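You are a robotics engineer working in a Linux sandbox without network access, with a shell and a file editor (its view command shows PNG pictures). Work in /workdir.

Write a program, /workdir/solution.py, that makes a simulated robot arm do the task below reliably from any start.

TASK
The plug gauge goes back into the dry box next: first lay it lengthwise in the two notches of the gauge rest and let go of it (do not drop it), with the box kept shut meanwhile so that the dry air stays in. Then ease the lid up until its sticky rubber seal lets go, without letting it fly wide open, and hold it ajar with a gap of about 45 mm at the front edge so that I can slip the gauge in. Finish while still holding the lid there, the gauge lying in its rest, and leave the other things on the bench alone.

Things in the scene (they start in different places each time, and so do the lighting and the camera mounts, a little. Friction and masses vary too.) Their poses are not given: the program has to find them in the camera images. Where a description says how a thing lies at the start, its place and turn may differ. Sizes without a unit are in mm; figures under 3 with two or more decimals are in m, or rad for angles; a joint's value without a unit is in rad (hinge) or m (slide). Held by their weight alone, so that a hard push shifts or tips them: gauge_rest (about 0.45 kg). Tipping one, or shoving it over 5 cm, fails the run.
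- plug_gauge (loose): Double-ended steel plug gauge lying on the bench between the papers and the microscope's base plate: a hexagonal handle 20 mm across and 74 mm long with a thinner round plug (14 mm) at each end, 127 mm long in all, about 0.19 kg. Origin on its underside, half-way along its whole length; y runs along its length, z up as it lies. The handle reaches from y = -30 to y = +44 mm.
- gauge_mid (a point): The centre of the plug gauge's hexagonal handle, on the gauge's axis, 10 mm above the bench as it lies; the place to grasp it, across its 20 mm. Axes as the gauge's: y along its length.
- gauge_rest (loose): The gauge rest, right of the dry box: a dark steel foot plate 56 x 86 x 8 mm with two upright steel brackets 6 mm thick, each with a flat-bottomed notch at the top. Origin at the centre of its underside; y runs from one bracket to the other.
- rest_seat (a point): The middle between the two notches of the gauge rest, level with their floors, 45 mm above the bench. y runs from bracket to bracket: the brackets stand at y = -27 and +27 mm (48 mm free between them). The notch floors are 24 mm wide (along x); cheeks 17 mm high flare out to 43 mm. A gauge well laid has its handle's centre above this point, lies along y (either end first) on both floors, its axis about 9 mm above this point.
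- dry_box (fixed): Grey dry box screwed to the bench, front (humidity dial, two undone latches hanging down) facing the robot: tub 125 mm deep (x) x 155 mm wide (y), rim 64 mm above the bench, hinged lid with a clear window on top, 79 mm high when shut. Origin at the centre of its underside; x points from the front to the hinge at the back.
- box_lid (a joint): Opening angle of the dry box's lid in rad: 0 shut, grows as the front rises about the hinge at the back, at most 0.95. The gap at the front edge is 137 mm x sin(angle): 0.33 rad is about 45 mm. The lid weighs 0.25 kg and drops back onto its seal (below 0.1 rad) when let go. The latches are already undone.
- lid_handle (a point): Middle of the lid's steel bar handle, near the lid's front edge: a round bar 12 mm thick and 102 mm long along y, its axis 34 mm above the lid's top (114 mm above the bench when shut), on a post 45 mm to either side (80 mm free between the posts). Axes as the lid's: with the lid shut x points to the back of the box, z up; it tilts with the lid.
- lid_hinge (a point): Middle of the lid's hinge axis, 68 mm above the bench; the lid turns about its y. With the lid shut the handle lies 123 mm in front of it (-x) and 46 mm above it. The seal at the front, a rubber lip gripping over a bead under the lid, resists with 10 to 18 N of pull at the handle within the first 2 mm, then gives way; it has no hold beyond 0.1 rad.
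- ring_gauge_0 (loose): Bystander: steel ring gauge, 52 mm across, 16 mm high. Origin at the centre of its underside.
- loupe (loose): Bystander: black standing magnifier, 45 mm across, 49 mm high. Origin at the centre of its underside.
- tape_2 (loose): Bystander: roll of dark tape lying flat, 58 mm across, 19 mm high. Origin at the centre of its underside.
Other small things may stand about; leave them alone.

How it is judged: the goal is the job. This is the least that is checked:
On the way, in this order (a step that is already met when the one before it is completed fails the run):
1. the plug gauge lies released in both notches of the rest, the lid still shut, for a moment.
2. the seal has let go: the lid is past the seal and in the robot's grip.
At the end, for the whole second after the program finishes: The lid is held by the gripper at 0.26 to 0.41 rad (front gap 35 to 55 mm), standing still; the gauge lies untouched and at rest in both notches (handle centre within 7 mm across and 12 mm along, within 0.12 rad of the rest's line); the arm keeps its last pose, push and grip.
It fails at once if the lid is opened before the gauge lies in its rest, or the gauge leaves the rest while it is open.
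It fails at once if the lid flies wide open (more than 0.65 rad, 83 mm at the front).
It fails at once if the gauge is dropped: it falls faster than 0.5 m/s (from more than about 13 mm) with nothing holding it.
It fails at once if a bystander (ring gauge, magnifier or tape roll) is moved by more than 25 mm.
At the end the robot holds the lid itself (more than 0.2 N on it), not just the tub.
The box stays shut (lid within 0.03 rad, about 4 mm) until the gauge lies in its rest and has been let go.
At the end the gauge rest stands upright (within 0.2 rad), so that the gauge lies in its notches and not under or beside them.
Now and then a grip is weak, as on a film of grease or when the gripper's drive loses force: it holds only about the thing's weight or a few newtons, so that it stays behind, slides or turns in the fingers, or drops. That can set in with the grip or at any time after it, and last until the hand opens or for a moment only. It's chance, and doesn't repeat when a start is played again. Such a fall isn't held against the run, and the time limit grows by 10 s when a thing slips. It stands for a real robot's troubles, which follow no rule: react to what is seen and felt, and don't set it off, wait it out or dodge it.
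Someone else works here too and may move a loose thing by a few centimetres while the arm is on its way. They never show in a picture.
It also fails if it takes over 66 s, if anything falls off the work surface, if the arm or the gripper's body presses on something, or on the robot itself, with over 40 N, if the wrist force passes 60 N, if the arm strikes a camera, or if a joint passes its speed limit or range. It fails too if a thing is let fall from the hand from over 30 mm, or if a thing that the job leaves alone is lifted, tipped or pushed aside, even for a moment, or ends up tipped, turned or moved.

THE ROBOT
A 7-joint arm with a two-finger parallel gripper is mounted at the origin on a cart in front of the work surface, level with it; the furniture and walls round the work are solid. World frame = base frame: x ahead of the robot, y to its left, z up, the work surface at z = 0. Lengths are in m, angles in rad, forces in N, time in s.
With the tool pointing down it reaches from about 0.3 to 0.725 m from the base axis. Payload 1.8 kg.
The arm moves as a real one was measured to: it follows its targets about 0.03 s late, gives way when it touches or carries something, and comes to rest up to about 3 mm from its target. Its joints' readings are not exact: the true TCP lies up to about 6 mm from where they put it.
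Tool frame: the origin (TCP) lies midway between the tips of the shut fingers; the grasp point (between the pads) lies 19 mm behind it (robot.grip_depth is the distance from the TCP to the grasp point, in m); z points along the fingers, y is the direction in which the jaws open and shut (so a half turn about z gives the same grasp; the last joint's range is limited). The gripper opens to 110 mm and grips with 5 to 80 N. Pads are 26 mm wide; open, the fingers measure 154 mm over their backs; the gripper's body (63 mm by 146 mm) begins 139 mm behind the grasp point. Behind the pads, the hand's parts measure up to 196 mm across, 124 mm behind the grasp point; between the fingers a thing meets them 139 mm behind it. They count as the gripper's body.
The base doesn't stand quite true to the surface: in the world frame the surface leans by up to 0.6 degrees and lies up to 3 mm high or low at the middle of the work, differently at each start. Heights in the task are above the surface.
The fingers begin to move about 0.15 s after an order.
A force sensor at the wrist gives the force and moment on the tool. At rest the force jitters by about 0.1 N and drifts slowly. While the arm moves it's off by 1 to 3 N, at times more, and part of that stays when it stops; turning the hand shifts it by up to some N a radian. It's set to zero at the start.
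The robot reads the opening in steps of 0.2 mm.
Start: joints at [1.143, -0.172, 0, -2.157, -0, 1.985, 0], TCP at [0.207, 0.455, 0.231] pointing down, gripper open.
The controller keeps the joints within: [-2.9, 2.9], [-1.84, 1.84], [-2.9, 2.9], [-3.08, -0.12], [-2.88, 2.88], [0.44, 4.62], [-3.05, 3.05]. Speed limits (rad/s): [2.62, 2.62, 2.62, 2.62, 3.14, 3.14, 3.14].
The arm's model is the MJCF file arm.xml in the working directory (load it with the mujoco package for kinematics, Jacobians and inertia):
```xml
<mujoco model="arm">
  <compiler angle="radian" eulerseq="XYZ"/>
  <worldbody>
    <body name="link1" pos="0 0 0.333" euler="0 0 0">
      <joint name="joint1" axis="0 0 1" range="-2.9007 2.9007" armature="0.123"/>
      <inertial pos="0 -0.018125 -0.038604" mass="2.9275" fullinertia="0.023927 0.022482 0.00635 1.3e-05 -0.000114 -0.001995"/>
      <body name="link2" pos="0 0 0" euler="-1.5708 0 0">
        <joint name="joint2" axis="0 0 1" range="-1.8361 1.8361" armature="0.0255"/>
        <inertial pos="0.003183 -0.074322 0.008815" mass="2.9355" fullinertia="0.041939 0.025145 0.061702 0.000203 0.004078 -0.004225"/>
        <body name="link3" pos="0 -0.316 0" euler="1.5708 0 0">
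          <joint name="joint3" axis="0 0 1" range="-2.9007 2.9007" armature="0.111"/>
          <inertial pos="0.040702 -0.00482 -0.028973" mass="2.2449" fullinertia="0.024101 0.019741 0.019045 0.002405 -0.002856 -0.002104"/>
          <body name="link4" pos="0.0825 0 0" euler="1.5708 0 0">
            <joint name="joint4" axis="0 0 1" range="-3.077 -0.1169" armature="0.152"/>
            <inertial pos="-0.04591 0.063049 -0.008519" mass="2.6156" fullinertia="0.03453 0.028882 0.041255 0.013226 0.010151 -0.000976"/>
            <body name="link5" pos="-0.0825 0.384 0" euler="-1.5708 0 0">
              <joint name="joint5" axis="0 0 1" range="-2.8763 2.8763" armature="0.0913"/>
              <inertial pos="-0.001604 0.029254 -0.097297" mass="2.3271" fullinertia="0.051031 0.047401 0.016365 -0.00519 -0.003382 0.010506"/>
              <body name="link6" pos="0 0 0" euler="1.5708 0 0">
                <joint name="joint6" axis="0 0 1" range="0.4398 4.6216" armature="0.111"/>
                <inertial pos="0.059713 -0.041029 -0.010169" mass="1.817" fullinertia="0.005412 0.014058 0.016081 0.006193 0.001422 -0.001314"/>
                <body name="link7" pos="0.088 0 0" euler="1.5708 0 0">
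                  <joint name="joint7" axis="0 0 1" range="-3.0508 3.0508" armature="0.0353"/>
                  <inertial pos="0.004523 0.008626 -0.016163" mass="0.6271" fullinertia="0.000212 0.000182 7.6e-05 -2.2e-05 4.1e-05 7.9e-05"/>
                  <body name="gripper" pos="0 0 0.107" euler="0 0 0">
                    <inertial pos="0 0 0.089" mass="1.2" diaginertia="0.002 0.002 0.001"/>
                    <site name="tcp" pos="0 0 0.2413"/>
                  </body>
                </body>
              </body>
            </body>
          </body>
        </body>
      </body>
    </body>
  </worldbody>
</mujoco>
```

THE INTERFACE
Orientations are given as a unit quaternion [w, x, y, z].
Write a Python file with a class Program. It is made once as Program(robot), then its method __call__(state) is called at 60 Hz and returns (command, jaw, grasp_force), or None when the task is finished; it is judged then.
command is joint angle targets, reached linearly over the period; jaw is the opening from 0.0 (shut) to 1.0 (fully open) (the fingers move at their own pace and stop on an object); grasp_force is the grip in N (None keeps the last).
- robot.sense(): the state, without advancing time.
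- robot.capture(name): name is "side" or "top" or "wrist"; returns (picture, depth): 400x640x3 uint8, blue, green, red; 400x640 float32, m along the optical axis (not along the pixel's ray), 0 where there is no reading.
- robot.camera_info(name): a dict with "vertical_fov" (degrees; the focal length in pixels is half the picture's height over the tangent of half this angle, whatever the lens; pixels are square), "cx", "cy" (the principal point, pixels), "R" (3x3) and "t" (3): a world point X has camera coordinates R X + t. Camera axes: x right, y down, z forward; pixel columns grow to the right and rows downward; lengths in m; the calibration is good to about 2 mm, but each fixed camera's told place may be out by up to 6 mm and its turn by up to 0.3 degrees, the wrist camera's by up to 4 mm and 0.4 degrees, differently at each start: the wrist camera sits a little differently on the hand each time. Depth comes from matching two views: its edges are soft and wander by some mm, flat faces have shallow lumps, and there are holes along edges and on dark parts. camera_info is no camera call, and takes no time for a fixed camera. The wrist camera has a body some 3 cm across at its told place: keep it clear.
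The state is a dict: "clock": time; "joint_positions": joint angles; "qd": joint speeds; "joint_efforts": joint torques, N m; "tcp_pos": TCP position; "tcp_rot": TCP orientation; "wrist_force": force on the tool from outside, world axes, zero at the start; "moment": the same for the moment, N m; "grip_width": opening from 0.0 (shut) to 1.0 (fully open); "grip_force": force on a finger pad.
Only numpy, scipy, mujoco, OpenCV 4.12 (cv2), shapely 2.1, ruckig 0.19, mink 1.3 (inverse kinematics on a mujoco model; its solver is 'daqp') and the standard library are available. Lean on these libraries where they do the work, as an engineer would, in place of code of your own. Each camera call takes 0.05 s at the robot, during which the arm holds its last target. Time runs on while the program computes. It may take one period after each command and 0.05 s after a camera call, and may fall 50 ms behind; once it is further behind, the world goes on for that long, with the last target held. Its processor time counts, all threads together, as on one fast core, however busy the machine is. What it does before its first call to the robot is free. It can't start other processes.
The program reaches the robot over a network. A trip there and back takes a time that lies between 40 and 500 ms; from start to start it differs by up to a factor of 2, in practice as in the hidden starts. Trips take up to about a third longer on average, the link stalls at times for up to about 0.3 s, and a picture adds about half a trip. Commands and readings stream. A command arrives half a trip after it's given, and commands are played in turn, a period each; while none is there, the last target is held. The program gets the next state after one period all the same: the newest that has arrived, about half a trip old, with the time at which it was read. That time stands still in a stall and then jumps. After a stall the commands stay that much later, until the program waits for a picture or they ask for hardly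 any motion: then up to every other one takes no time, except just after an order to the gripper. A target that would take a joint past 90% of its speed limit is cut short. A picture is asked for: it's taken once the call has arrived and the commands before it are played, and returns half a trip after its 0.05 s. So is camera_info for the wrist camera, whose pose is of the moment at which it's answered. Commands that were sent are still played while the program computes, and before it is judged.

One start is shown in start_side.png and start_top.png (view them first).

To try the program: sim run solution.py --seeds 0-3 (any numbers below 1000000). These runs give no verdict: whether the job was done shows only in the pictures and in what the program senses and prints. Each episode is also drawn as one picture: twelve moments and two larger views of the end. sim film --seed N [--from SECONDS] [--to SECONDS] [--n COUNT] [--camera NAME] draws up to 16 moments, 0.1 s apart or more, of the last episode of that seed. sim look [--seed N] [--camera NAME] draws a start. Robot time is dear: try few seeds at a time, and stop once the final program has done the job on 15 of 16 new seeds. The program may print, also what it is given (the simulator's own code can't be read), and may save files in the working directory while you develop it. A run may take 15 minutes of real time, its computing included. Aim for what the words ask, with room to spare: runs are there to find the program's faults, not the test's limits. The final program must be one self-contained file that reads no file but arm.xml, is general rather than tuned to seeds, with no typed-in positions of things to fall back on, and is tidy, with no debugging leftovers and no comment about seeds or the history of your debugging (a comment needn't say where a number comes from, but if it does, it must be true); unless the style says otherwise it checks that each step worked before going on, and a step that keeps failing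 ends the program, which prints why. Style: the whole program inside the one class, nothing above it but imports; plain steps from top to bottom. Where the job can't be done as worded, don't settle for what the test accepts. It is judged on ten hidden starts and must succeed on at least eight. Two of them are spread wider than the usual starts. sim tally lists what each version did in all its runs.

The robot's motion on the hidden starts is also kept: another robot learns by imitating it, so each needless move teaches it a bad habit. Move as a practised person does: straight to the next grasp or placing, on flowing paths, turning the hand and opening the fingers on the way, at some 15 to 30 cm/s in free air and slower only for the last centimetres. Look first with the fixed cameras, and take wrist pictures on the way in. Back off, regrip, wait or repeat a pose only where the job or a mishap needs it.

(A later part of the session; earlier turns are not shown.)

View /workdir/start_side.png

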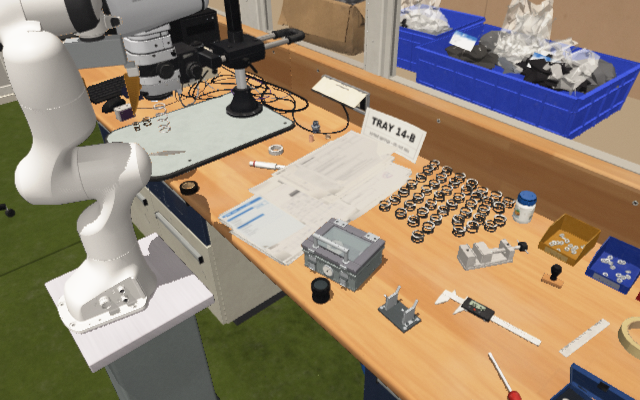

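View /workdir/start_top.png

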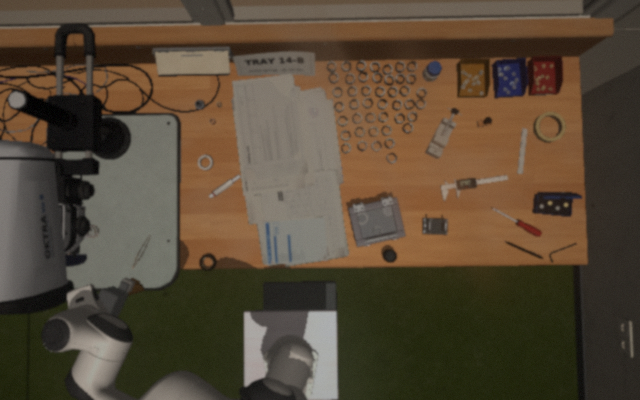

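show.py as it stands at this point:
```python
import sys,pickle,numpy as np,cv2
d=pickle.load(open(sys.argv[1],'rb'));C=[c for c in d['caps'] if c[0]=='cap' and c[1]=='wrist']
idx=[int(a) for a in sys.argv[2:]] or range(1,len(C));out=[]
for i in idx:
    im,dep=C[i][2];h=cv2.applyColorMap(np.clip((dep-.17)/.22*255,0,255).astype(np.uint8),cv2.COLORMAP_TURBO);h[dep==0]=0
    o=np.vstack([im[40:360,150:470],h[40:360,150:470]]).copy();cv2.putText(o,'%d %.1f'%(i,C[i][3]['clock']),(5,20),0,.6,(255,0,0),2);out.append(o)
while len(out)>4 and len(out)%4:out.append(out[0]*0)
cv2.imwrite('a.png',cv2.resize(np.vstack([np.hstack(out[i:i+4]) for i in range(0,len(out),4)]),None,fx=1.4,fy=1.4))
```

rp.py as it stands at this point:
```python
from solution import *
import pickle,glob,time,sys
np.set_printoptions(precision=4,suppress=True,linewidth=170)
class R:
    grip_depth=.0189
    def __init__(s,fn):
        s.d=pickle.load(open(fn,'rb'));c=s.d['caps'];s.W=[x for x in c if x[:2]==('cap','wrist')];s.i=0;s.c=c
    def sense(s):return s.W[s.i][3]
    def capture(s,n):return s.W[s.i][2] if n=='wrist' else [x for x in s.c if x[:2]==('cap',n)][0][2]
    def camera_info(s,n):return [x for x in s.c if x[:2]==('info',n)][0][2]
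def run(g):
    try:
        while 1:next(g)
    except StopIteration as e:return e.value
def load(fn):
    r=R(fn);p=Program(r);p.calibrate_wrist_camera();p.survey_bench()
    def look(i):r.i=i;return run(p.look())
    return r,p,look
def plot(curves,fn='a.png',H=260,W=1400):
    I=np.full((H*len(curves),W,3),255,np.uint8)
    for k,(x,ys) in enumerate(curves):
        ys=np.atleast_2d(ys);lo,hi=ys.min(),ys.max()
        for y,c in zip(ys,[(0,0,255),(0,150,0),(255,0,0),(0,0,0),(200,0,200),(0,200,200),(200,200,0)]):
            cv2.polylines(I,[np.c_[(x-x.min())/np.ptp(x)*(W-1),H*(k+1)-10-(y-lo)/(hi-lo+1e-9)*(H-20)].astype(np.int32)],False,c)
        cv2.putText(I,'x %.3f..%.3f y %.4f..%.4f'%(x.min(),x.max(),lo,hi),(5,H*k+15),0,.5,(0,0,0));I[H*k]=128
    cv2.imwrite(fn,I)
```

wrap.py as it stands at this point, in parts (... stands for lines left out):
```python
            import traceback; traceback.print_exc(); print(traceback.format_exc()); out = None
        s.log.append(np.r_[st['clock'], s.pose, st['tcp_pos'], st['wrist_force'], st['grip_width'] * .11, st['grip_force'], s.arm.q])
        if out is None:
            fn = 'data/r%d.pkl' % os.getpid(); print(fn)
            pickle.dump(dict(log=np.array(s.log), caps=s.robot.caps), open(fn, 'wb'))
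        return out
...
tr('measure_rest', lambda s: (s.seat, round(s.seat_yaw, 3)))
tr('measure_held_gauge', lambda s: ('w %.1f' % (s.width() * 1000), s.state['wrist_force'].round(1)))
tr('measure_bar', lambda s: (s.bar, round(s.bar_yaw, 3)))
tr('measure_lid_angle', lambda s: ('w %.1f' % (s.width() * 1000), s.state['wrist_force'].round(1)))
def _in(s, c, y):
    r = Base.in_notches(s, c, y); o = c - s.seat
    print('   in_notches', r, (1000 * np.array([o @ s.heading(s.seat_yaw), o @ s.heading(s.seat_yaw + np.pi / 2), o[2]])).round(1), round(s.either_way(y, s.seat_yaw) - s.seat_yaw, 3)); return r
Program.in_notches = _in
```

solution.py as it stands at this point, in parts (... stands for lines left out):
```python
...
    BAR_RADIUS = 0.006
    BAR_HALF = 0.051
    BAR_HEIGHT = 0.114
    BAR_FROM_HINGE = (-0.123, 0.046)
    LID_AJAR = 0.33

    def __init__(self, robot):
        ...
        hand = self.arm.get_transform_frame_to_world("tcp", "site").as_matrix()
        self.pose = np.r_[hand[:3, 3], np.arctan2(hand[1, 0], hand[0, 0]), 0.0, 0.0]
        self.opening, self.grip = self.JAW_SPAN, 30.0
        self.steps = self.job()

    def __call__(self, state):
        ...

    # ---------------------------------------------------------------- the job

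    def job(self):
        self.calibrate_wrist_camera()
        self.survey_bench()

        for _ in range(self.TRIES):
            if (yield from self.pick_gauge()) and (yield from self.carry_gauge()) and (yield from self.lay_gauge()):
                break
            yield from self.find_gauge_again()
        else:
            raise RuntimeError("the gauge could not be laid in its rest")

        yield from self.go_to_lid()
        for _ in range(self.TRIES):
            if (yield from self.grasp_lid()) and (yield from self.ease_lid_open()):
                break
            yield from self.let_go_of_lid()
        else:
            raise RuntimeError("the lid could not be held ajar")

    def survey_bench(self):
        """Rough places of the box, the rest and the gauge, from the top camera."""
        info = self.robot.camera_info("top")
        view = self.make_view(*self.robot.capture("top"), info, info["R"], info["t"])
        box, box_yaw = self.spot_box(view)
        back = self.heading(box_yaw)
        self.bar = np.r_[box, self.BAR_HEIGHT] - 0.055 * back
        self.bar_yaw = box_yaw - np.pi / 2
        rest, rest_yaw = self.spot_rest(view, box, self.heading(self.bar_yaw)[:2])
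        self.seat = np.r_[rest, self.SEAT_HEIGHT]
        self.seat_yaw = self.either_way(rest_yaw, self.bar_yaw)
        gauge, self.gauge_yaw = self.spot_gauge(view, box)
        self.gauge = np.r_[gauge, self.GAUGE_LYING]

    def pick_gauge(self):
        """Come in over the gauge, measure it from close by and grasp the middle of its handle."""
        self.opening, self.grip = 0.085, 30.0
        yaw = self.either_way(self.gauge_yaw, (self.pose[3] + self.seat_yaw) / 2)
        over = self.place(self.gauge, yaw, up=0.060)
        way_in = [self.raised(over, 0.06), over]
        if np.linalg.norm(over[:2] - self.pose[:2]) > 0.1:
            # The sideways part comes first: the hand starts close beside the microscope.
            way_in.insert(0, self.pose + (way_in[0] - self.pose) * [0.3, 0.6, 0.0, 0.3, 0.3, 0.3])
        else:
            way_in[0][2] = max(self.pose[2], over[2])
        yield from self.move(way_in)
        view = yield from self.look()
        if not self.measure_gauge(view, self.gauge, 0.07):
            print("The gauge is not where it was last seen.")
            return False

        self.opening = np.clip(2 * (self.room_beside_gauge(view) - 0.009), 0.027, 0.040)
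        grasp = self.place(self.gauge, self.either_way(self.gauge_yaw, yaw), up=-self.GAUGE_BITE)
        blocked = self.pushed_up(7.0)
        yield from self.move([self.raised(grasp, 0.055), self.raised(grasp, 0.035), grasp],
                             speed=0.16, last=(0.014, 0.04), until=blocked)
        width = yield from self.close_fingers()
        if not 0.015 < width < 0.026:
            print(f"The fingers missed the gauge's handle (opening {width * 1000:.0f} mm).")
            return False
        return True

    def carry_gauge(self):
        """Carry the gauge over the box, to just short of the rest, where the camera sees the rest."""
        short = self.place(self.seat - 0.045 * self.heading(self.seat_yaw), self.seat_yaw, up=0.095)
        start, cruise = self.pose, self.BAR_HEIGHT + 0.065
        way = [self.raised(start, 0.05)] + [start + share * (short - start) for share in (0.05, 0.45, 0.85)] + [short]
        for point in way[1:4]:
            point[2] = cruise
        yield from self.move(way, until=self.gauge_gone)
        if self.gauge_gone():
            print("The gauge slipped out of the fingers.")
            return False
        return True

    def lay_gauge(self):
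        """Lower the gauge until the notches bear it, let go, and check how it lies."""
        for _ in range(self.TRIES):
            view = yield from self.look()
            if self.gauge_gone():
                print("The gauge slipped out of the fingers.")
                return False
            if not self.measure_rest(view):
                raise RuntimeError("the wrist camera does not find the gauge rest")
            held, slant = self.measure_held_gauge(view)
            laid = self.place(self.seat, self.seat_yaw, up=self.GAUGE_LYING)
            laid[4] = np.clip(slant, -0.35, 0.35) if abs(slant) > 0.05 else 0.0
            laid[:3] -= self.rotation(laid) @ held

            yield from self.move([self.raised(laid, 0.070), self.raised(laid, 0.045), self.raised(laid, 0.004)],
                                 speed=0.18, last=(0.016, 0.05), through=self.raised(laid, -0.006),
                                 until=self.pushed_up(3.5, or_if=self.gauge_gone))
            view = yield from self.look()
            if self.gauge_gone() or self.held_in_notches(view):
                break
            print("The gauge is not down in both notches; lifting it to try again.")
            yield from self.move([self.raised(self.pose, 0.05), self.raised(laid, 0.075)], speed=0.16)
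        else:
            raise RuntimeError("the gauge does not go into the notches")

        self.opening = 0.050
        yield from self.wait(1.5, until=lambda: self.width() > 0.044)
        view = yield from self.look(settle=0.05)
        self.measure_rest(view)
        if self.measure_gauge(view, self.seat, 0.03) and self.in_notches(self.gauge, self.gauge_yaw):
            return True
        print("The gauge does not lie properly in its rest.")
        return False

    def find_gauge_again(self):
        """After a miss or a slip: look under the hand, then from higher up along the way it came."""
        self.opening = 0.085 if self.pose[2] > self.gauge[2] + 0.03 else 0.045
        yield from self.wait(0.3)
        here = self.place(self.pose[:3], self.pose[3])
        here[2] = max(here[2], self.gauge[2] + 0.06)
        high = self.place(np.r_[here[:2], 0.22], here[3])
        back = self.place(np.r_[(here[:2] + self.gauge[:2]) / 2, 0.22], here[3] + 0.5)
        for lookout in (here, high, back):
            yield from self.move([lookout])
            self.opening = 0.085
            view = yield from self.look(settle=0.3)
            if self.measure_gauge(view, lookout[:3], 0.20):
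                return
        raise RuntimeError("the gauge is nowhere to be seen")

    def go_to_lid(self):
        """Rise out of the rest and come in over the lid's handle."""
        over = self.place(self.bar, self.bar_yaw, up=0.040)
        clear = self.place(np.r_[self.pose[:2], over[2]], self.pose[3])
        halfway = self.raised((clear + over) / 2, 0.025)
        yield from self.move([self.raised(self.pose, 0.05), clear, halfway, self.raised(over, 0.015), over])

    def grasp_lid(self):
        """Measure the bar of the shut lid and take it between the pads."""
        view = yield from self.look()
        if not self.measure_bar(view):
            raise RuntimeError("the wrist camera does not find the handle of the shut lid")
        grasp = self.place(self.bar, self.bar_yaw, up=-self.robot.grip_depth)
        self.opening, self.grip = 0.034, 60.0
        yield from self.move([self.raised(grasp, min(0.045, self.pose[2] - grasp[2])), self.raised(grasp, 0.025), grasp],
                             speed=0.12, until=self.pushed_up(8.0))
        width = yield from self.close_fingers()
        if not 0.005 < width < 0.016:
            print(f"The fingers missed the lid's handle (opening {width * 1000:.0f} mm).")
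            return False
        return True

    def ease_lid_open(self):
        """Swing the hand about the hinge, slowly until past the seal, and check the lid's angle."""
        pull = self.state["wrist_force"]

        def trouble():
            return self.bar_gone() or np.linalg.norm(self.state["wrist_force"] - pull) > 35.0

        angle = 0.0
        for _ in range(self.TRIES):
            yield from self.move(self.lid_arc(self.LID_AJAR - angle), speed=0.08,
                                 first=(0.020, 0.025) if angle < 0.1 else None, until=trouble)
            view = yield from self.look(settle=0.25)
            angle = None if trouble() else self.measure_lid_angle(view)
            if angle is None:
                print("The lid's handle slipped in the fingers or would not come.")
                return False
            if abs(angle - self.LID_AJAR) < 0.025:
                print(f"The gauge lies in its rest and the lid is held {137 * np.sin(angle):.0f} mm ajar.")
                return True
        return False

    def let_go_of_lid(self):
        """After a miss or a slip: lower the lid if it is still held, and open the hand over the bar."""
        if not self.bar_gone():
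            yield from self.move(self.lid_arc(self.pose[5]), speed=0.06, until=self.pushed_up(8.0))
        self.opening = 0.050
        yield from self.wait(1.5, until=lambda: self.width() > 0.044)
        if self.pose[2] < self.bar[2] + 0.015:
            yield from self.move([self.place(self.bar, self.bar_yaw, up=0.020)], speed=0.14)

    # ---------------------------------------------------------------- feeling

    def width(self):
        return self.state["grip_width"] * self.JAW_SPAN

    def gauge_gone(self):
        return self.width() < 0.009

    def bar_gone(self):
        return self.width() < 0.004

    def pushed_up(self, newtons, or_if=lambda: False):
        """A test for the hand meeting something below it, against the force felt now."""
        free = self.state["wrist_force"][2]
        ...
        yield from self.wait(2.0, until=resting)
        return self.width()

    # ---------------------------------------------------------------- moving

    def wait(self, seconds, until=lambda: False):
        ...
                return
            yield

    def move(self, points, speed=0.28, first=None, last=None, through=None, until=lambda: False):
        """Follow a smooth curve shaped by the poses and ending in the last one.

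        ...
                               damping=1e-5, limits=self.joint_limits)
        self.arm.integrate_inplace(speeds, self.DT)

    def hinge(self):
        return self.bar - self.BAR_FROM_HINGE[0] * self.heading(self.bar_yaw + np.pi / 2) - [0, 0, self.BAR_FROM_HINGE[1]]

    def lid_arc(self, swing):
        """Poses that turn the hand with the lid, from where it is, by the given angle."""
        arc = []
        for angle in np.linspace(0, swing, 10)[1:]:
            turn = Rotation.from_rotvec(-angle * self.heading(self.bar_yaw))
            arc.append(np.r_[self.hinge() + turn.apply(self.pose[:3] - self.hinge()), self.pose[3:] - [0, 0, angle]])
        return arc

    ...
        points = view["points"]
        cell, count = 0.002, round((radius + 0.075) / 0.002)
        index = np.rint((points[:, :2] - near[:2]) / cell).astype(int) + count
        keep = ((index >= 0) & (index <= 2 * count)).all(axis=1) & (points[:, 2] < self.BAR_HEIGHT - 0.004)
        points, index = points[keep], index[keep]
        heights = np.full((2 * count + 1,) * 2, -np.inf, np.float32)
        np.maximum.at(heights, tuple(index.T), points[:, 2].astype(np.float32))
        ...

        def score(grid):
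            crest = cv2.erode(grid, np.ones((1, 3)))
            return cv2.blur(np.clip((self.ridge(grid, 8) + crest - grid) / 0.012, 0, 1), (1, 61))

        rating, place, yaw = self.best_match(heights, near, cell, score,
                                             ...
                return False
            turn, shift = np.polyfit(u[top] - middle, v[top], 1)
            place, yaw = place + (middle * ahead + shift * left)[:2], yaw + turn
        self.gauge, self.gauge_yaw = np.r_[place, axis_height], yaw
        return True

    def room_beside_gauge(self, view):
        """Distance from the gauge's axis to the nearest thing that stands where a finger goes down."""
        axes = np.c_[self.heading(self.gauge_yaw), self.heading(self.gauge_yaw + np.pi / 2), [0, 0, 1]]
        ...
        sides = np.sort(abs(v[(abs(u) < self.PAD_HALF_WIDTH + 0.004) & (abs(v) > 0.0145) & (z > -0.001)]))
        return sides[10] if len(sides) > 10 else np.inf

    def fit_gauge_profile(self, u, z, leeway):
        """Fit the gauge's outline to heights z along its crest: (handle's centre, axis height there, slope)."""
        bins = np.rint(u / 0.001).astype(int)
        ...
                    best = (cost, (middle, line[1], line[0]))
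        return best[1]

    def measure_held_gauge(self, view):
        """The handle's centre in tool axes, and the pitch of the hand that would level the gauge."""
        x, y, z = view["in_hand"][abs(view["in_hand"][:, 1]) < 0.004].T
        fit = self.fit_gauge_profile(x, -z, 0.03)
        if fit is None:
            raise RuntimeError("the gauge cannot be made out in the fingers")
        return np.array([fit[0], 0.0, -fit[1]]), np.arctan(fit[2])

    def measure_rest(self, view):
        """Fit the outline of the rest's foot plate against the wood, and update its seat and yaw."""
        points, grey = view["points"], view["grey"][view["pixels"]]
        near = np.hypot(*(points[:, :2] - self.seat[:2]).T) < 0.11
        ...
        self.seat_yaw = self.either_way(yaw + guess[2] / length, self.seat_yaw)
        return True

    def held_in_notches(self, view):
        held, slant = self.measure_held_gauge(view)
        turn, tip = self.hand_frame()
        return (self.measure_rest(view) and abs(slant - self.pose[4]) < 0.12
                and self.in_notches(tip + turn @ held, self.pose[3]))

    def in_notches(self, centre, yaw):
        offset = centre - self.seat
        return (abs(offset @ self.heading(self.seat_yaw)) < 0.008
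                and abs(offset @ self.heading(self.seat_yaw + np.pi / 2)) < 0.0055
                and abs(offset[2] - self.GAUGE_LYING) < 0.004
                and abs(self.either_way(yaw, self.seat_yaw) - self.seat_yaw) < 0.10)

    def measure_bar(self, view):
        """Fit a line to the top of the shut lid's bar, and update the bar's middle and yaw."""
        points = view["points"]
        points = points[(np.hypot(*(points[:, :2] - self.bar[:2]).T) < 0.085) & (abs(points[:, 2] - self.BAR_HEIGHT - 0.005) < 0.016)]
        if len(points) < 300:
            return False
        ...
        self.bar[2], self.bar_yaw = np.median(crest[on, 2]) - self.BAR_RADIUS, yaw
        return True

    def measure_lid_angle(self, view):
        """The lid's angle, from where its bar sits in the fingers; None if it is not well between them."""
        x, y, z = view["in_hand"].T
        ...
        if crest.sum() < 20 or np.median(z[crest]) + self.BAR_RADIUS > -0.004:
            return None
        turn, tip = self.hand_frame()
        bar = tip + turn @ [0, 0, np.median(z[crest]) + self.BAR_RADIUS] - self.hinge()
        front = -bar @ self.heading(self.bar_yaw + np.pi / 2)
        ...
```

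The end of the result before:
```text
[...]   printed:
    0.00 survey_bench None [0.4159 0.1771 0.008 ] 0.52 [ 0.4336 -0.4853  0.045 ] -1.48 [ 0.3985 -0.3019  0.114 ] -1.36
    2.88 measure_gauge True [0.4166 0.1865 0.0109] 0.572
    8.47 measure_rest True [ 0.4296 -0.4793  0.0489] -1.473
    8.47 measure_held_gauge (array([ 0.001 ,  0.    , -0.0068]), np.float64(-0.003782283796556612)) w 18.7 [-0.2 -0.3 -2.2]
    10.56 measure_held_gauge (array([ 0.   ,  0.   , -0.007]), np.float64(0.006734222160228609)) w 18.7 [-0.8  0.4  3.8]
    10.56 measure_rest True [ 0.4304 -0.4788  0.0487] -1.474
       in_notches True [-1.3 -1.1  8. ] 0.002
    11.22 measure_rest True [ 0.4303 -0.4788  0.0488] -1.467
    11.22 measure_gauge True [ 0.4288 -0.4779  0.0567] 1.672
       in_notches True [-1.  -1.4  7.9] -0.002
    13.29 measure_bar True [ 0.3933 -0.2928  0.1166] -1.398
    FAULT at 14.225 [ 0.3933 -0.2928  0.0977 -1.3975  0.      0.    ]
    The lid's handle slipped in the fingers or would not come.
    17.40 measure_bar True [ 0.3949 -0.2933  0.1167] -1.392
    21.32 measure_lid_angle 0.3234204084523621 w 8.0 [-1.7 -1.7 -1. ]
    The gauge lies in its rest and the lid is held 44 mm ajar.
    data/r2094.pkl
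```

```bash
cd /workdir; python show.py data/r2074.pkl; cp a.png b.png; python show.py data/r2054.pkl 2 3 6 9
```

View /workdir/a.png

View /workdir/b.png

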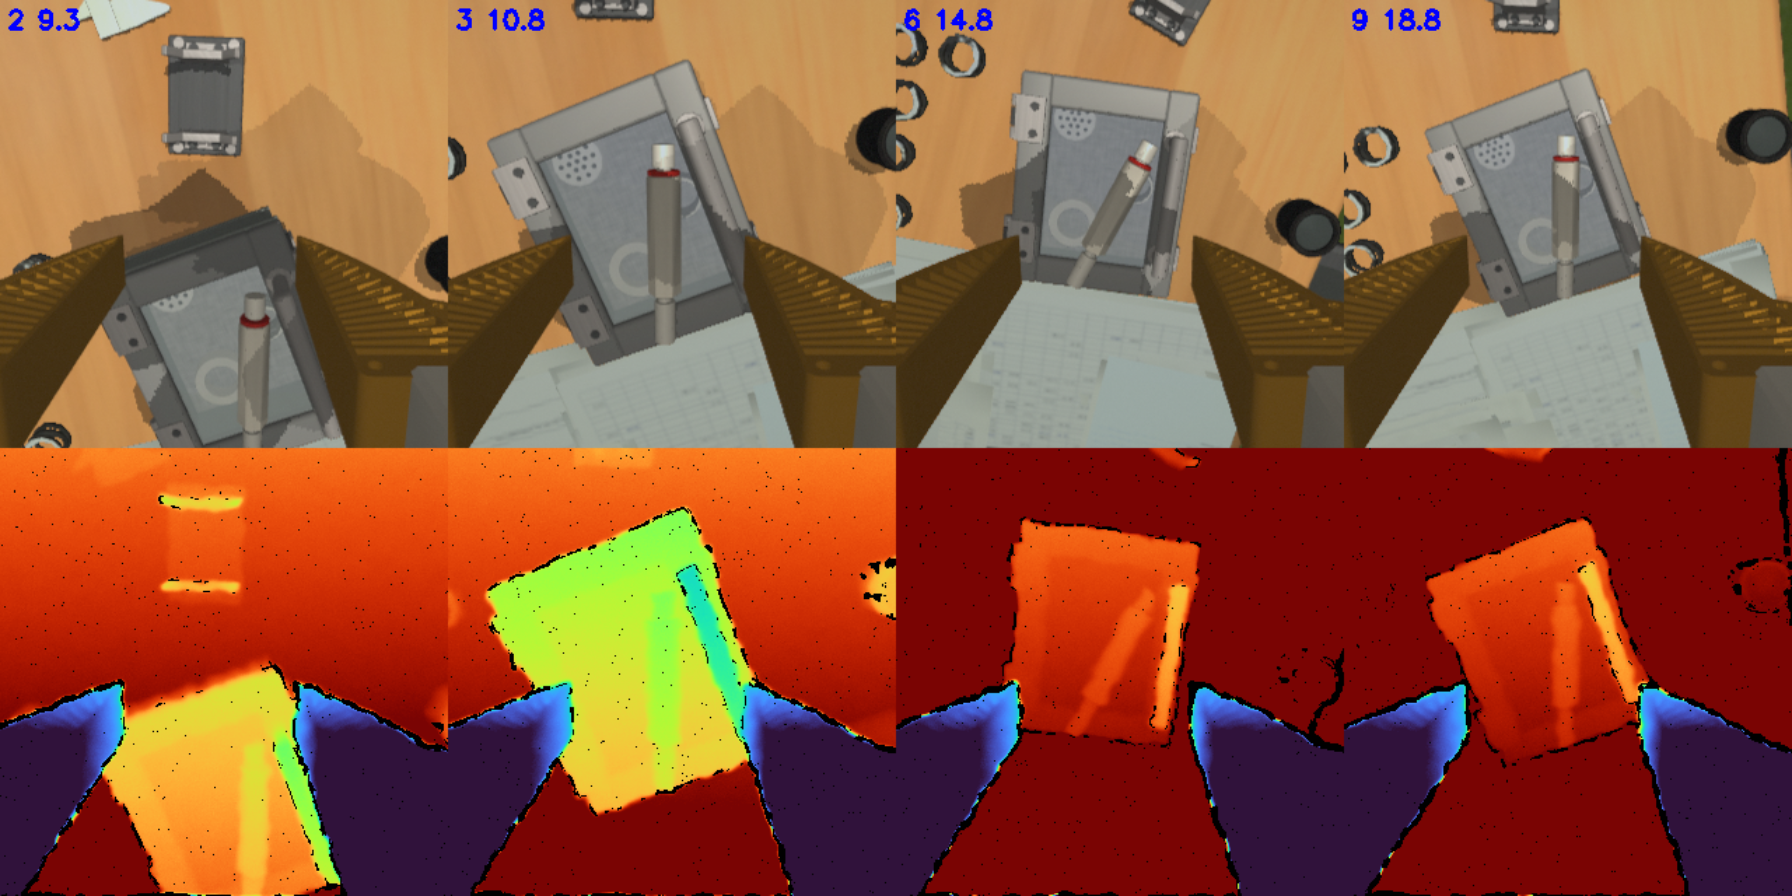

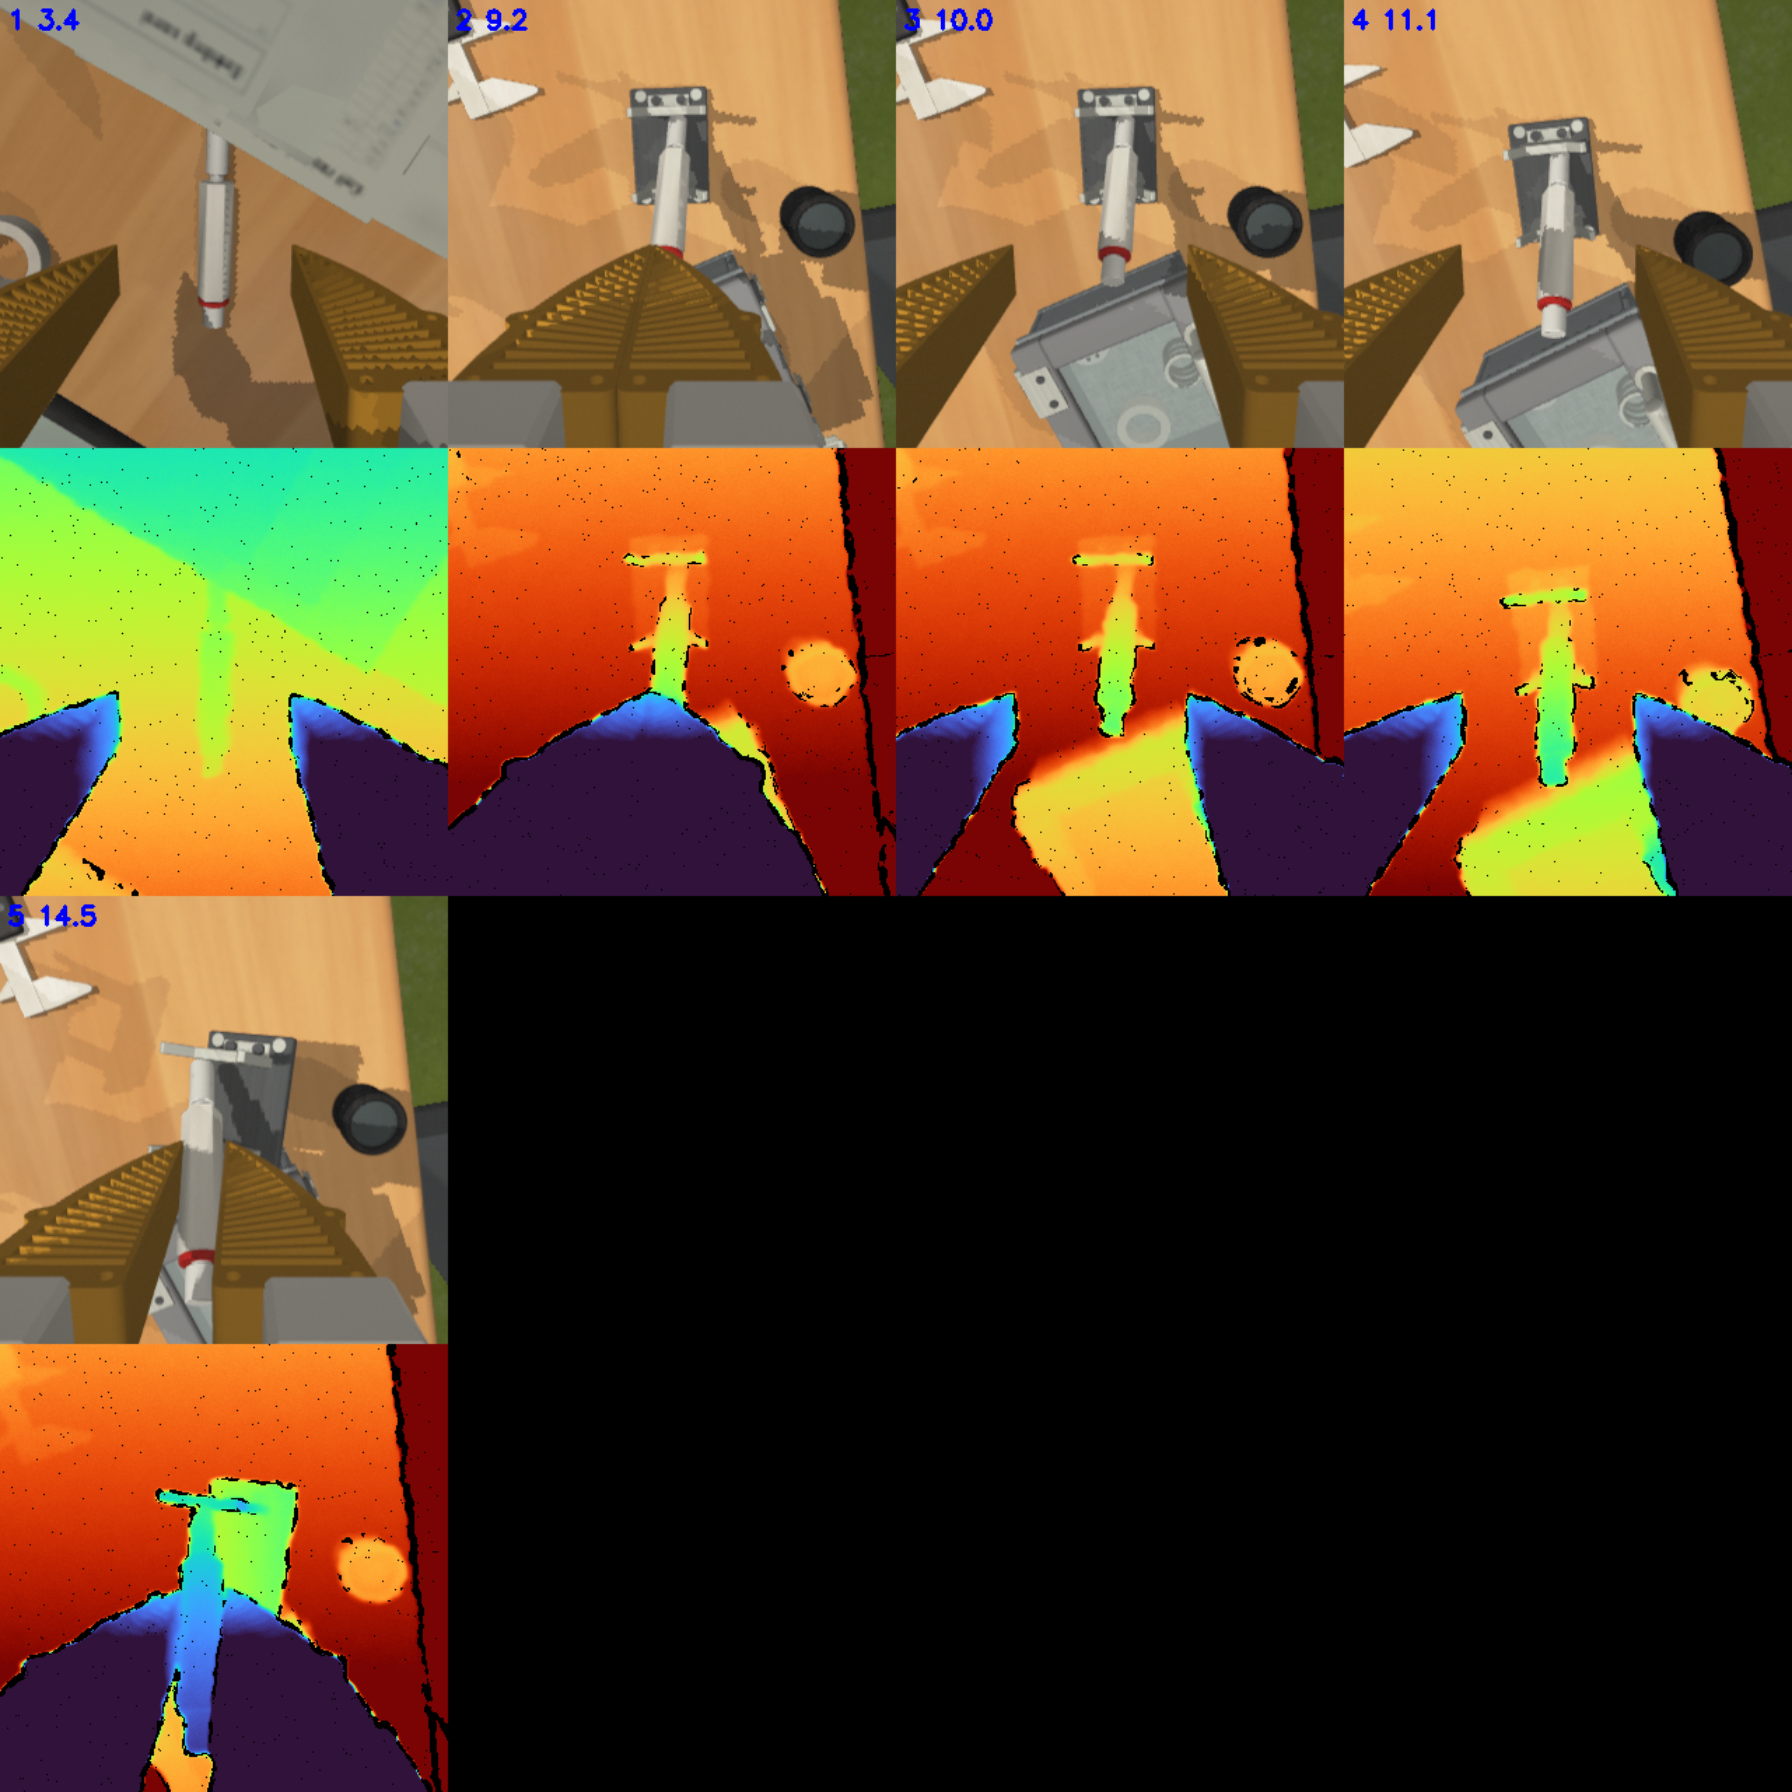

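```bash
cd /workdir; python - <<'E'
s=open('solution.py').read()
def rep(a,b):
    global s
    assert s.count(a)==1,(a,s.count(a)); s=s.replace(a,b)
def between(a,b,new):
    global s
    i=s.index(a);j=s.index(b);s=s[:i]+new+s[j:]
between('    def job(self):','    # ---------------------------------------------------------------- feeling','''    def job(self):
        self.calibrate_wrist_camera()
        self.survey_bench()

        for attempt in range(self.TRIES):
            if attempt:
                yield from self.find_gauge_again()
            if (yield from self.pick_gauge()) and (yield from self.carry_to_rest()) and (yield from self.lay_gauge()):
                break
        else:
            raise RuntimeError("the gauge could not be laid in its rest")

        yield from self.go_to_lid()
        for _ in range(self.TRIES):
            if (yield from self.grasp_lid()) and (yield from self.ease_lid_open()):
                break
            yield from self.let_go_of_lid()
        else:
            raise RuntimeError("the lid could not be held ajar")

    def survey_bench(self):
        """Rough places of the box, the rest and the gauge, from the top camera."""
        info = self.robot.camera_info("top")
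        view = self.make_view(*self.robot.capture("top"), info, info["R"], info["t"])
        box, box_yaw = self.spot_box(view)
        self.bar = np.r_[box, self.BAR_HEIGHT] - self.BAR_FROM_MIDDLE * self.heading(box_yaw)
        self.bar_yaw = box_yaw - np.pi / 2
        rest, rest_yaw = self.spot_rest(view, box, self.heading(self.bar_yaw)[:2])
        self.seat = np.r_[rest, self.SEAT_HEIGHT]
        self.seat_yaw = self.either_way(rest_yaw, self.bar_yaw)
        gauge, self.gauge_yaw = self.spot_gauge(view, box)
        self.gauge = np.r_[gauge, self.GAUGE_LYING]

    def pick_gauge(self):
        """Come in over the gauge, measure it from close by and grasp its handle."""
        self.opening, self.grip = 0.085, 30.0
        yaw = self.either_way(self.gauge_yaw, (self.pose[3] + self.seat_yaw) / 2)
        over = self.place(self.gauge, yaw, up=0.060)
        above = self.raised(over, np.clip(self.pose[2] - over[2], 0.0, 0.06))
        # Most of the sideways part comes first, because the hand starts close beside the microscope.
        yield from self.move([self.pose + (above - self.pose) * [0.3, 0.6, 0.0, 0.3, 0.3, 0.3], above, over])
        view = yield from self.look()
        if not self.measure_gauge(view, self.gauge, 0.07):
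            print("The gauge is not where it was last seen.")
            return False
        yaw = self.either_way(self.gauge_yaw, yaw)
        if self.clear_spot is None:
            self.clear_spot = self.place(self.gauge, yaw)

        point, self.opening = self.choose_grasp(view)
        grasp = self.place(point, yaw, up=-self.GAUGE_BITE)
        yield from self.move([self.raised(grasp, 0.055), self.raised(grasp, 0.035), grasp],
                             speed=0.16, last=(0.014, 0.04), until=self.pushed(7.0))
        return (yield from self.close_fingers("the gauge", 0.013, 0.026))

    def carry_to_rest(self):
        """Carry the gauge over the box, to just short of the rest, where the camera sees past it."""
        short = self.seat - 0.045 * self.heading(self.seat_yaw)
        return (yield from self.carry(self.place(short, self.seat_yaw, up=0.095)))

    def lay_gauge(self):
        """Lower the gauge until the notches bear it, let go, and check how it lies."""
        for _ in range(self.TRIES):
            view = yield from self.look()
            if self.gauge_gone():
                print("The gauge slipped out of the fingers.")
                return False
            held, slant = self.measure_held_gauge(view)
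            if abs(held[0]) > 0.012 or abs(slant) > 0.3:
                print("The gauge sits badly in the fingers; setting it down to take it anew.")
                yield from self.set_gauge_down(held, slant)
                return False
            if not self.measure_rest(view):
                raise RuntimeError("the wrist camera does not find the gauge rest")

            laid = self.place(self.seat, self.seat_yaw, up=self.GAUGE_LYING)
            laid[4] = slant if abs(slant) > 0.05 else 0.0
            held[0] = np.clip(held[0], -0.008, 0.008)  # the fingers must stay between the brackets
            laid[:3] -= self.rotation(laid) @ held
            borne = self.pushed(3.5)
            yield from self.move([self.raised(laid, 0.070), self.raised(laid, 0.045), self.raised(laid, 0.004)],
                                 speed=0.18, last=(0.016, 0.05), through=self.raised(laid, -0.006),
                                 until=lambda: borne() or self.gauge_gone())
            view = yield from self.look()
            if self.gauge_gone() or self.held_in_notches(view):
                break
            print("The gauge is not down in both notches; lifting it to try again.")
            yield from self.move([self.raised(self.pose, 0.05), self.raised(laid, 0.075)], speed=0.16)
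        else:
            raise RuntimeError("the gauge does not go into the notches")

        yield from self.open_fingers(0.050)
        view = yield from self.look(settle=0.05)
        if self.measure_rest(view) and self.measure_gauge(view, self.seat, 0.03):
            if self.in_notches(self.gauge, self.gauge_yaw, self.gauge_slope):
                return True
        print("The gauge does not lie properly in its rest.")
        return False

    def go_to_lid(self):
        """Rise out of the rest and come in over the lid's handle."""
        over = self.place(self.bar, self.bar_yaw, up=0.040)
        clear = self.place(np.r_[self.pose[:2], over[2]], self.pose[3])
        halfway = self.raised((clear + over) / 2, 0.025)
        yield from self.move([self.raised(self.pose, 0.05), clear, halfway, self.raised(over, 0.015), over])

    def grasp_lid(self):
        """Measure the lid's bar and take it between the pads."""
        view = yield from self.look()
        if not self.measure_bar(view):
            raise RuntimeError("the wrist camera does not find the lid's handle")
        if self.hinge is None:
            self.hinge = self.bar + self.HINGE_BEHIND * self.heading(self.bar_yaw + np.pi / 2) - [0, 0, self.HINGE_BELOW]

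        self.opening, self.grip = 0.034, 60.0
        grasp = self.place(self.bar, self.bar_yaw, up=-self.robot.grip_depth)
        above = self.raised(grasp, min(0.045, self.pose[2] - grasp[2]))
        yield from self.move([above, self.raised(grasp, 0.025), grasp], speed=0.12, until=self.pushed(8.0))
        return (yield from self.close_fingers("the lid's handle", 0.005, 0.016))

    def ease_lid_open(self):
        """Swing the hand about the hinge, slowly until past the seal, and check the lid's angle."""
        slack = self.state["wrist_force"]

        def trouble():
            return self.bar_gone() or np.linalg.norm(self.state["wrist_force"] - slack) > 35.0

        angle = self.lid_angle(self.bar)
        for _ in range(self.TRIES):
            yield from self.move(self.lid_arc(self.LID_AJAR - angle), speed=0.08,
                                 first=(0.020, 0.025) if angle < 0.1 else None, until=trouble)
            view = yield from self.look(settle=0.25)
            bar = self.measure_held_bar(view)
            if bar is None or trouble() or self.grip_weak():
                print("The lid's handle slipped in the fingers or would not come.")
                return False
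            angle = self.lid_angle(bar)
            if abs(angle - self.LID_AJAR) < 0.025:
                print(f"The gauge lies in its rest and the lid is held {137 * np.sin(angle):.0f} mm ajar.")
                return True
        return False

    # ---------------------------------------------------------------- after a mishap

    def set_gauge_down(self, held, slant):
        """Take the gauge back to where it first lay; a slanting one pivots flat on its lower end."""
        ahead = self.heading(self.clear_spot[3])
        down = self.place(self.clear_spot[:3] - held[0] * ahead, self.clear_spot[3], up=held[2])
        touch = self.place(down[:3] - 0.06 * np.sign(slant) * (1 - np.cos(slant)) * ahead, down[3], up=0.07 * abs(np.sin(slant)))
        if (yield from self.carry(self.raised(touch, 0.05))):
            yield from self.move([touch, down], speed=0.06, until=self.pushed(18.0))
            yield from self.open_fingers(0.036)
            self.gauge = self.clear_spot[:3]

    def find_gauge_again(self):
        """Look for the gauge under the hand, then from higher up and back along the way it came."""
        if self.gauge_gone():
            yield from self.open_fingers(0.036)
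        else:
            yield from self.open_fingers(max(self.opening, self.width() + 0.010))
        here = self.place(np.r_[self.pose[:2], max(self.pose[2], self.gauge[2] + 0.07)], self.pose[3])
        high = self.place(np.r_[here[:2], 0.22], here[3])
        back = self.place(np.r_[(here[:2] + self.gauge[:2]) / 2, 0.22], here[3] + 0.5)
        for lookout in (here, high, back):
            yield from self.move([lookout])
            yield from self.open_fingers(0.085)
            view = yield from self.look()
            if self.measure_gauge(view, lookout[:3], 0.20):
                if np.hypot(*self.gauge[:2]) > self.REACH:
                    raise RuntimeError("the gauge lies out of reach")
                return
        raise RuntimeError("the gauge is nowhere to be seen")

    def let_go_of_lid(self):
        """Lower the lid if it is still held, and open the hand over the bar."""
        if not self.bar_gone():
            yield from self.move(self.lid_arc(self.pose[5]), speed=0.06, until=self.pushed(8.0))
        yield from self.open_fingers(0.050)
        if self.pose[2] < self.bar[2] + 0.015:
            yield from self.move([self.place(self.bar, self.bar_yaw, up=0.020)], speed=0.14)

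''')
between('    def pushed_up','    # ---------------------------------------------------------------- moving','''    def grip_weak(self):
        return self.state["grip_force"] < 0.4 * self.grip

    def pushed(self, newtons):
        """A test for the hand being pushed up, or hard aside, by more than it is now."""
        free = self.state["wrist_force"]

        def test():
            x, y, z = self.state["wrist_force"] - free
            return z > newtons or np.hypot(x, y) > 18.0

        return test

    def open_fingers(self, opening):
        self.opening = opening
        yield from self.wait(1.5, until=lambda: self.width() > opening - 0.006)

    def close_fingers(self, thing, least, most):
        """Shut the fingers, and tell whether they firmly hold something of the expected width."""
        start, widths = self.width(), {}
        self.opening = 0.0

        def resting():
            widths[self.state["clock"]] = self.width()
            recent = list(widths.values())[-6:]
            return start - recent[0] > 0.002 and np.ptp(recent) < 0.0005

        yield from self.wait(2.0, until=resting)
        if least < self.width() < most and not self.grip_weak():
            return True
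        print(f"No good grip on {thing} ({self.width() * 1000:.0f} mm, {self.state['grip_force']:.0f} N).")
        return False

''')
rep('''    def move(self, points''','''    def carry(self, goal):
        """Take the gauge to a pose in one arch that clears the lid's handle; tell whether it is still held."""
        way = [self.pose + share * (goal - self.pose) for share in (0.05, 0.45, 0.85)]
        for pose in way:
            pose[2] = self.BAR_HEIGHT + 0.065
        yield from self.move([self.raised(self.pose, 0.05), *way, goal], until=self.gauge_gone)
        if self.gauge_gone():
            print("The gauge slipped out of the fingers.")
        return not self.gauge_gone()

    def move(self, points''')
between('    def hinge(self)','    def lid_arc','''    def lid_angle(self, bar):
        arm = bar - self.hinge
        front = -arm @ self.heading(self.bar_yaw + np.pi / 2)
        return np.arctan2(arm[2], front) - np.arctan2(self.HINGE_BELOW, self.HINGE_BEHIND)

''')
s=s.replace('self.hinge()','self.hinge')
rep("    BAR_FROM_HINGE = (-0.123, 0.046)\n","    BAR_FROM_MIDDLE = 0.055\n    HINGE_BEHIND, HINGE_BELOW = 0.123, 0.046  # from the bar, with the lid shut\n")
rep("        self.steps = self.job()","        self.clear_spot = self.hinge = None\n        self.steps = self.job()")
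rep(" & (points[:, 2] < self.BAR_HEIGHT - 0.004)\n","\n")
rep('''            return cv2.blur(np.clip((self.ridge(grid, 8) + crest - grid) / 0.012, 0, 1), (1, 61))''','''            off_bar = cv2.dilate(grid, np.ones((3, 5))) < self.BAR_HEIGHT - 0.003
            return cv2.blur(np.clip((self.ridge(grid, 8) + crest - grid) / 0.012, 0, 1) * off_bar, (1, 61))''')
rep("self.gauge, self.gauge_yaw = np.r_[place, axis_height], yaw","self.gauge, self.gauge_yaw, self.gauge_slope = np.r_[place, axis_height], yaw, slope")
between('    def room_beside_gauge','    def fit_gauge_profile','''    def choose_grasp(self, view):
        """The point nearest the handle's middle with room for a finger on both sides, and an opening that fits."""
        ahead, left = self.heading(self.gauge_yaw), self.heading(self.gauge_yaw + np.pi / 2)
        choices = []
        for shift in (0.0, 0.007, -0.007, 0.022, -0.022):
            point = self.gauge + shift * (ahead + [0, 0, self.gauge_slope])
            u, v, z = ((view["points"] - point) @ np.c_[ahead, left, [0, 0, 1]]).T
            sides = np.sort(abs(v[(abs(u) < self.PAD_HALF_WIDTH + 0.003) & (abs(v) > 0.0145) & (z > -0.003)]))
            choices.append((point, sides[10] if len(sides) > 10 else np.inf))
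        point, room = max(choices, key=lambda choice: min(choice[1], 0.021))
        return point, np.clip(2 * (room - 0.009), 0.027, 0.040)

''')
between('    def measure_held_gauge','    def measure_rest','''    def measure_held_gauge(self, view):
        """The handle's centre in tool axes, and the pitch of the hand that would level the gauge."""
        near = (abs(view["in_hand"][:, 1]) < 0.004) & (np.linalg.norm(view["in_hand"], axis=1) < 0.11)
        x, _, z = view["in_hand"][near].T
        fit = self.fit_gauge_profile(x, -z, 0.03)
        if fit is None or not -0.005 < fit[1] - fit[0] * fit[2] < 0.030:
            return np.array([0.0, 0.0, -self.GAUGE_BITE]), np.pi / 2  # no crest shows: it hangs end down
        return np.array([fit[0], 0.0, -fit[1]]), np.arctan(fit[2])

''')
between('    def held_in_notches','    def measure_bar','''    def held_in_notches(self, view):
        held, slant = self.measure_held_gauge(view)
        turn, tip = self.hand_frame()
        return self.measure_rest(view) and self.in_notches(tip + turn @ held, self.pose[3], slant - self.pose[4])

    def in_notches(self, centre, yaw, slope):
        offset = centre - self.seat
        return (abs(offset @ self.heading(self.seat_yaw)) < 0.009
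                and abs(offset @ self.heading(self.seat_yaw + np.pi / 2)) < 0.0055
                and abs(offset[2] - self.GAUGE_LYING) < 0.004 and abs(slope) < 0.10
                and abs(self.either_way(yaw, self.seat_yaw) - self.seat_yaw) < 0.10)

''')
rep('''        points = points[(np.hypot(*(points[:, :2] - self.bar[:2]).T) < 0.085) & (abs(points[:, 2] - self.BAR_HEIGHT - 0.005) < 0.016)]''','''        near = np.hypot(*(points[:, :2] - self.bar[:2]).T) < 0.085
        points = points[near & (abs(points[:, 2] - self.BAR_HEIGHT - 0.010) < 0.021)]''')
rep("top of the shut lid's bar","top of the lid's bar")
s=s[:s.index('    def measure_lid_angle')]+'''    def measure_held_bar(self, view):
        """Where the bar in the fingers is in the world; None if it has slid towards their tips."""
        x, y, z = view["in_hand"].T
        crest = (abs(x - 0.032) < 0.012) & (abs(y) < 0.003) & (abs(z + 0.020) < 0.025)
        if crest.sum() < 20:
            return None
        depth = -np.median(z[crest]) - self.BAR_RADIUS
        turn, tip = self.hand_frame()
        return tip - depth * turn[:, 2] if depth > self.robot.grip_depth - 0.005 else None
'''
open('solution.py','w').write(s)
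w=open('wrap.py').read()
w=w.replace("'measure_lid_angle', lambda s: (","'measure_held_bar', lambda s: (").replace("def _in(s, c, y):","def _in(s, c, y, sl):").replace("in_notches(s, c, y)","in_notches(s, c, y, sl)")
w+="tr('choose_grasp', lambda s: (round(s.gauge_slope,2),))\n"
open('wrap.py','w').write(w)
E
cat > t7.py <<'E'
from rp import *
r,p,look=load('data/r2054.pkl')
for i in range(2,len(r.W)):
    v=look(i);print(i,p.measure_gauge(v,np.array([.5,-.28,0]),.1),p.gauge,p.gauge_yaw,p.choose_grasp(v))
r,p,look=load('data/r2074.pkl')
v=look(4);print(p.measure_gauge(v,np.array([.44,-.44,0]),.1),p.gauge,p.gauge_slope,p.choose_grasp(v)); print(p.measure_held_gauge(look(5)))
for f in[1896,1897,1895,1900,1927,1930,2013,2033,2094]:
    r,p,look=load('data/r%d.pkl'%f);v=look(1);p.measure_gauge(v,p.gauge,.07);g=p.choose_grasp(v);print(g[0]-p.gauge,g[1],p.gauge_slope,end=' ')
    b=p.measure_held_bar(look(len(r.W)-1));print(np.linalg.norm(b-p.state['tcp_pos']),p.state['grip_force'])
E
python t7.py
```

```text
2 True [ 0.5082 -0.2835  0.0866] 1.381827101147487 (array([ 0.5082, -0.2835,  0.0866]), np.float64(0.039135649549635984))
3 True [ 0.5078 -0.2834  0.0868] 1.3823197710774928 (array([ 0.5078, -0.2834,  0.0868]), np.float64(0.0356429802061506))
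4 True [ 0.5084 -0.2835  0.0873] 1.38138993184924 (array([ 0.5084, -0.2835,  0.0873]), np.float64(0.036117480417512754))
5 True [ 0.508  -0.2845  0.087 ] 1.3851389735214255 (array([ 0.508 , -0.2845,  0.087 ]), np.float64(0.03715253157643121))
6 True [ 0.5088 -0.2846  0.087 ] 1.395130846820358 (array([ 0.5088, -0.2846,  0.087 ]), np.float64(0.04))
7 True [ 0.5085 -0.2825  0.0875] 1.3808596912518558 (array([ 0.5085, -0.2825,  0.0875]), np.float64(0.037807298642494935))
8 True [ 0.5081 -0.2835  0.0874] 1.3884843225837462 (array([ 0.5081, -0.2835,  0.0874]), np.float64(0.03691191869560419))
9 True [ 0.508  -0.2834  0.087 ] 1.3811065217688616 (array([ 0.508 , -0.2834,  0.087 ]), np.float64(0.039702701917899666))
10 True [ 0.5086 -0.2825  0.0872] 1.388066259564681 (array([ 0.5086, -0.2825,  0.0872]), np.float64(0.036016055272765815))
11 True [ 0.5082 -0.2825  0.0872] 1.3906762051776789 (array([ 0.5082, -0.2825,  0.0872]), np.float64(0.037048018390446844))
12 True [ 0.5081 -0.2842  0.0869] 1.3784868814533415 (array([ 0.5081, -0.2842,  0.0869]), np.float64(0.03621481101404586))
13 True [ 0.5091 -0.2846  0.087 ] 1.3758733768006977 (array([ 0.5091, -0.2846,  0.087 ]), np.float64(0.03958866585275718))
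True [ 0.4392 -0.4481  0.0598] 1.0152067919663452 (array([ 0.4409, -0.4413,  0.0669]), np.float64(0.04))
(array([ 0.002 ,  0.    , -0.0034]), np.float64(-0.8645857983541514))
[0. 0. 0.] 0.035982613696637786 0.0017180836528443435 0.019469065731886625 60.0186365400441
[0. 0. 0.] 0.04 0.0010097565059472118 0.020444422204415915 60.09966972662369
[0. 0. 0.] 0.04 -0.011661642413762795 0.018776066176791322 60.090498490899336
[0. 0. 0.] 0.04 -0.01595656295809059 0.019964681103886252 60.068959357595304
[0. 0. 0.] 0.04 -0.0043763092295624065 0.01985482343065791 60.108113456808496
[0. 0. 0.] 0.04 -0.020020571500876855 0.01971298014610035 60.01623789779842
[0. 0. 0.] 0.04 -0.01118105047547994 0.019533220557406358 60.02516367472708
[0. 0. 0.] 0.04 -0.0026149664416344866 0.019648983362422535 60.021363886480685
[0. 0. 0.] 0.04 0.0009295348521595291 0.019369431746291896 59.98696931696031
```

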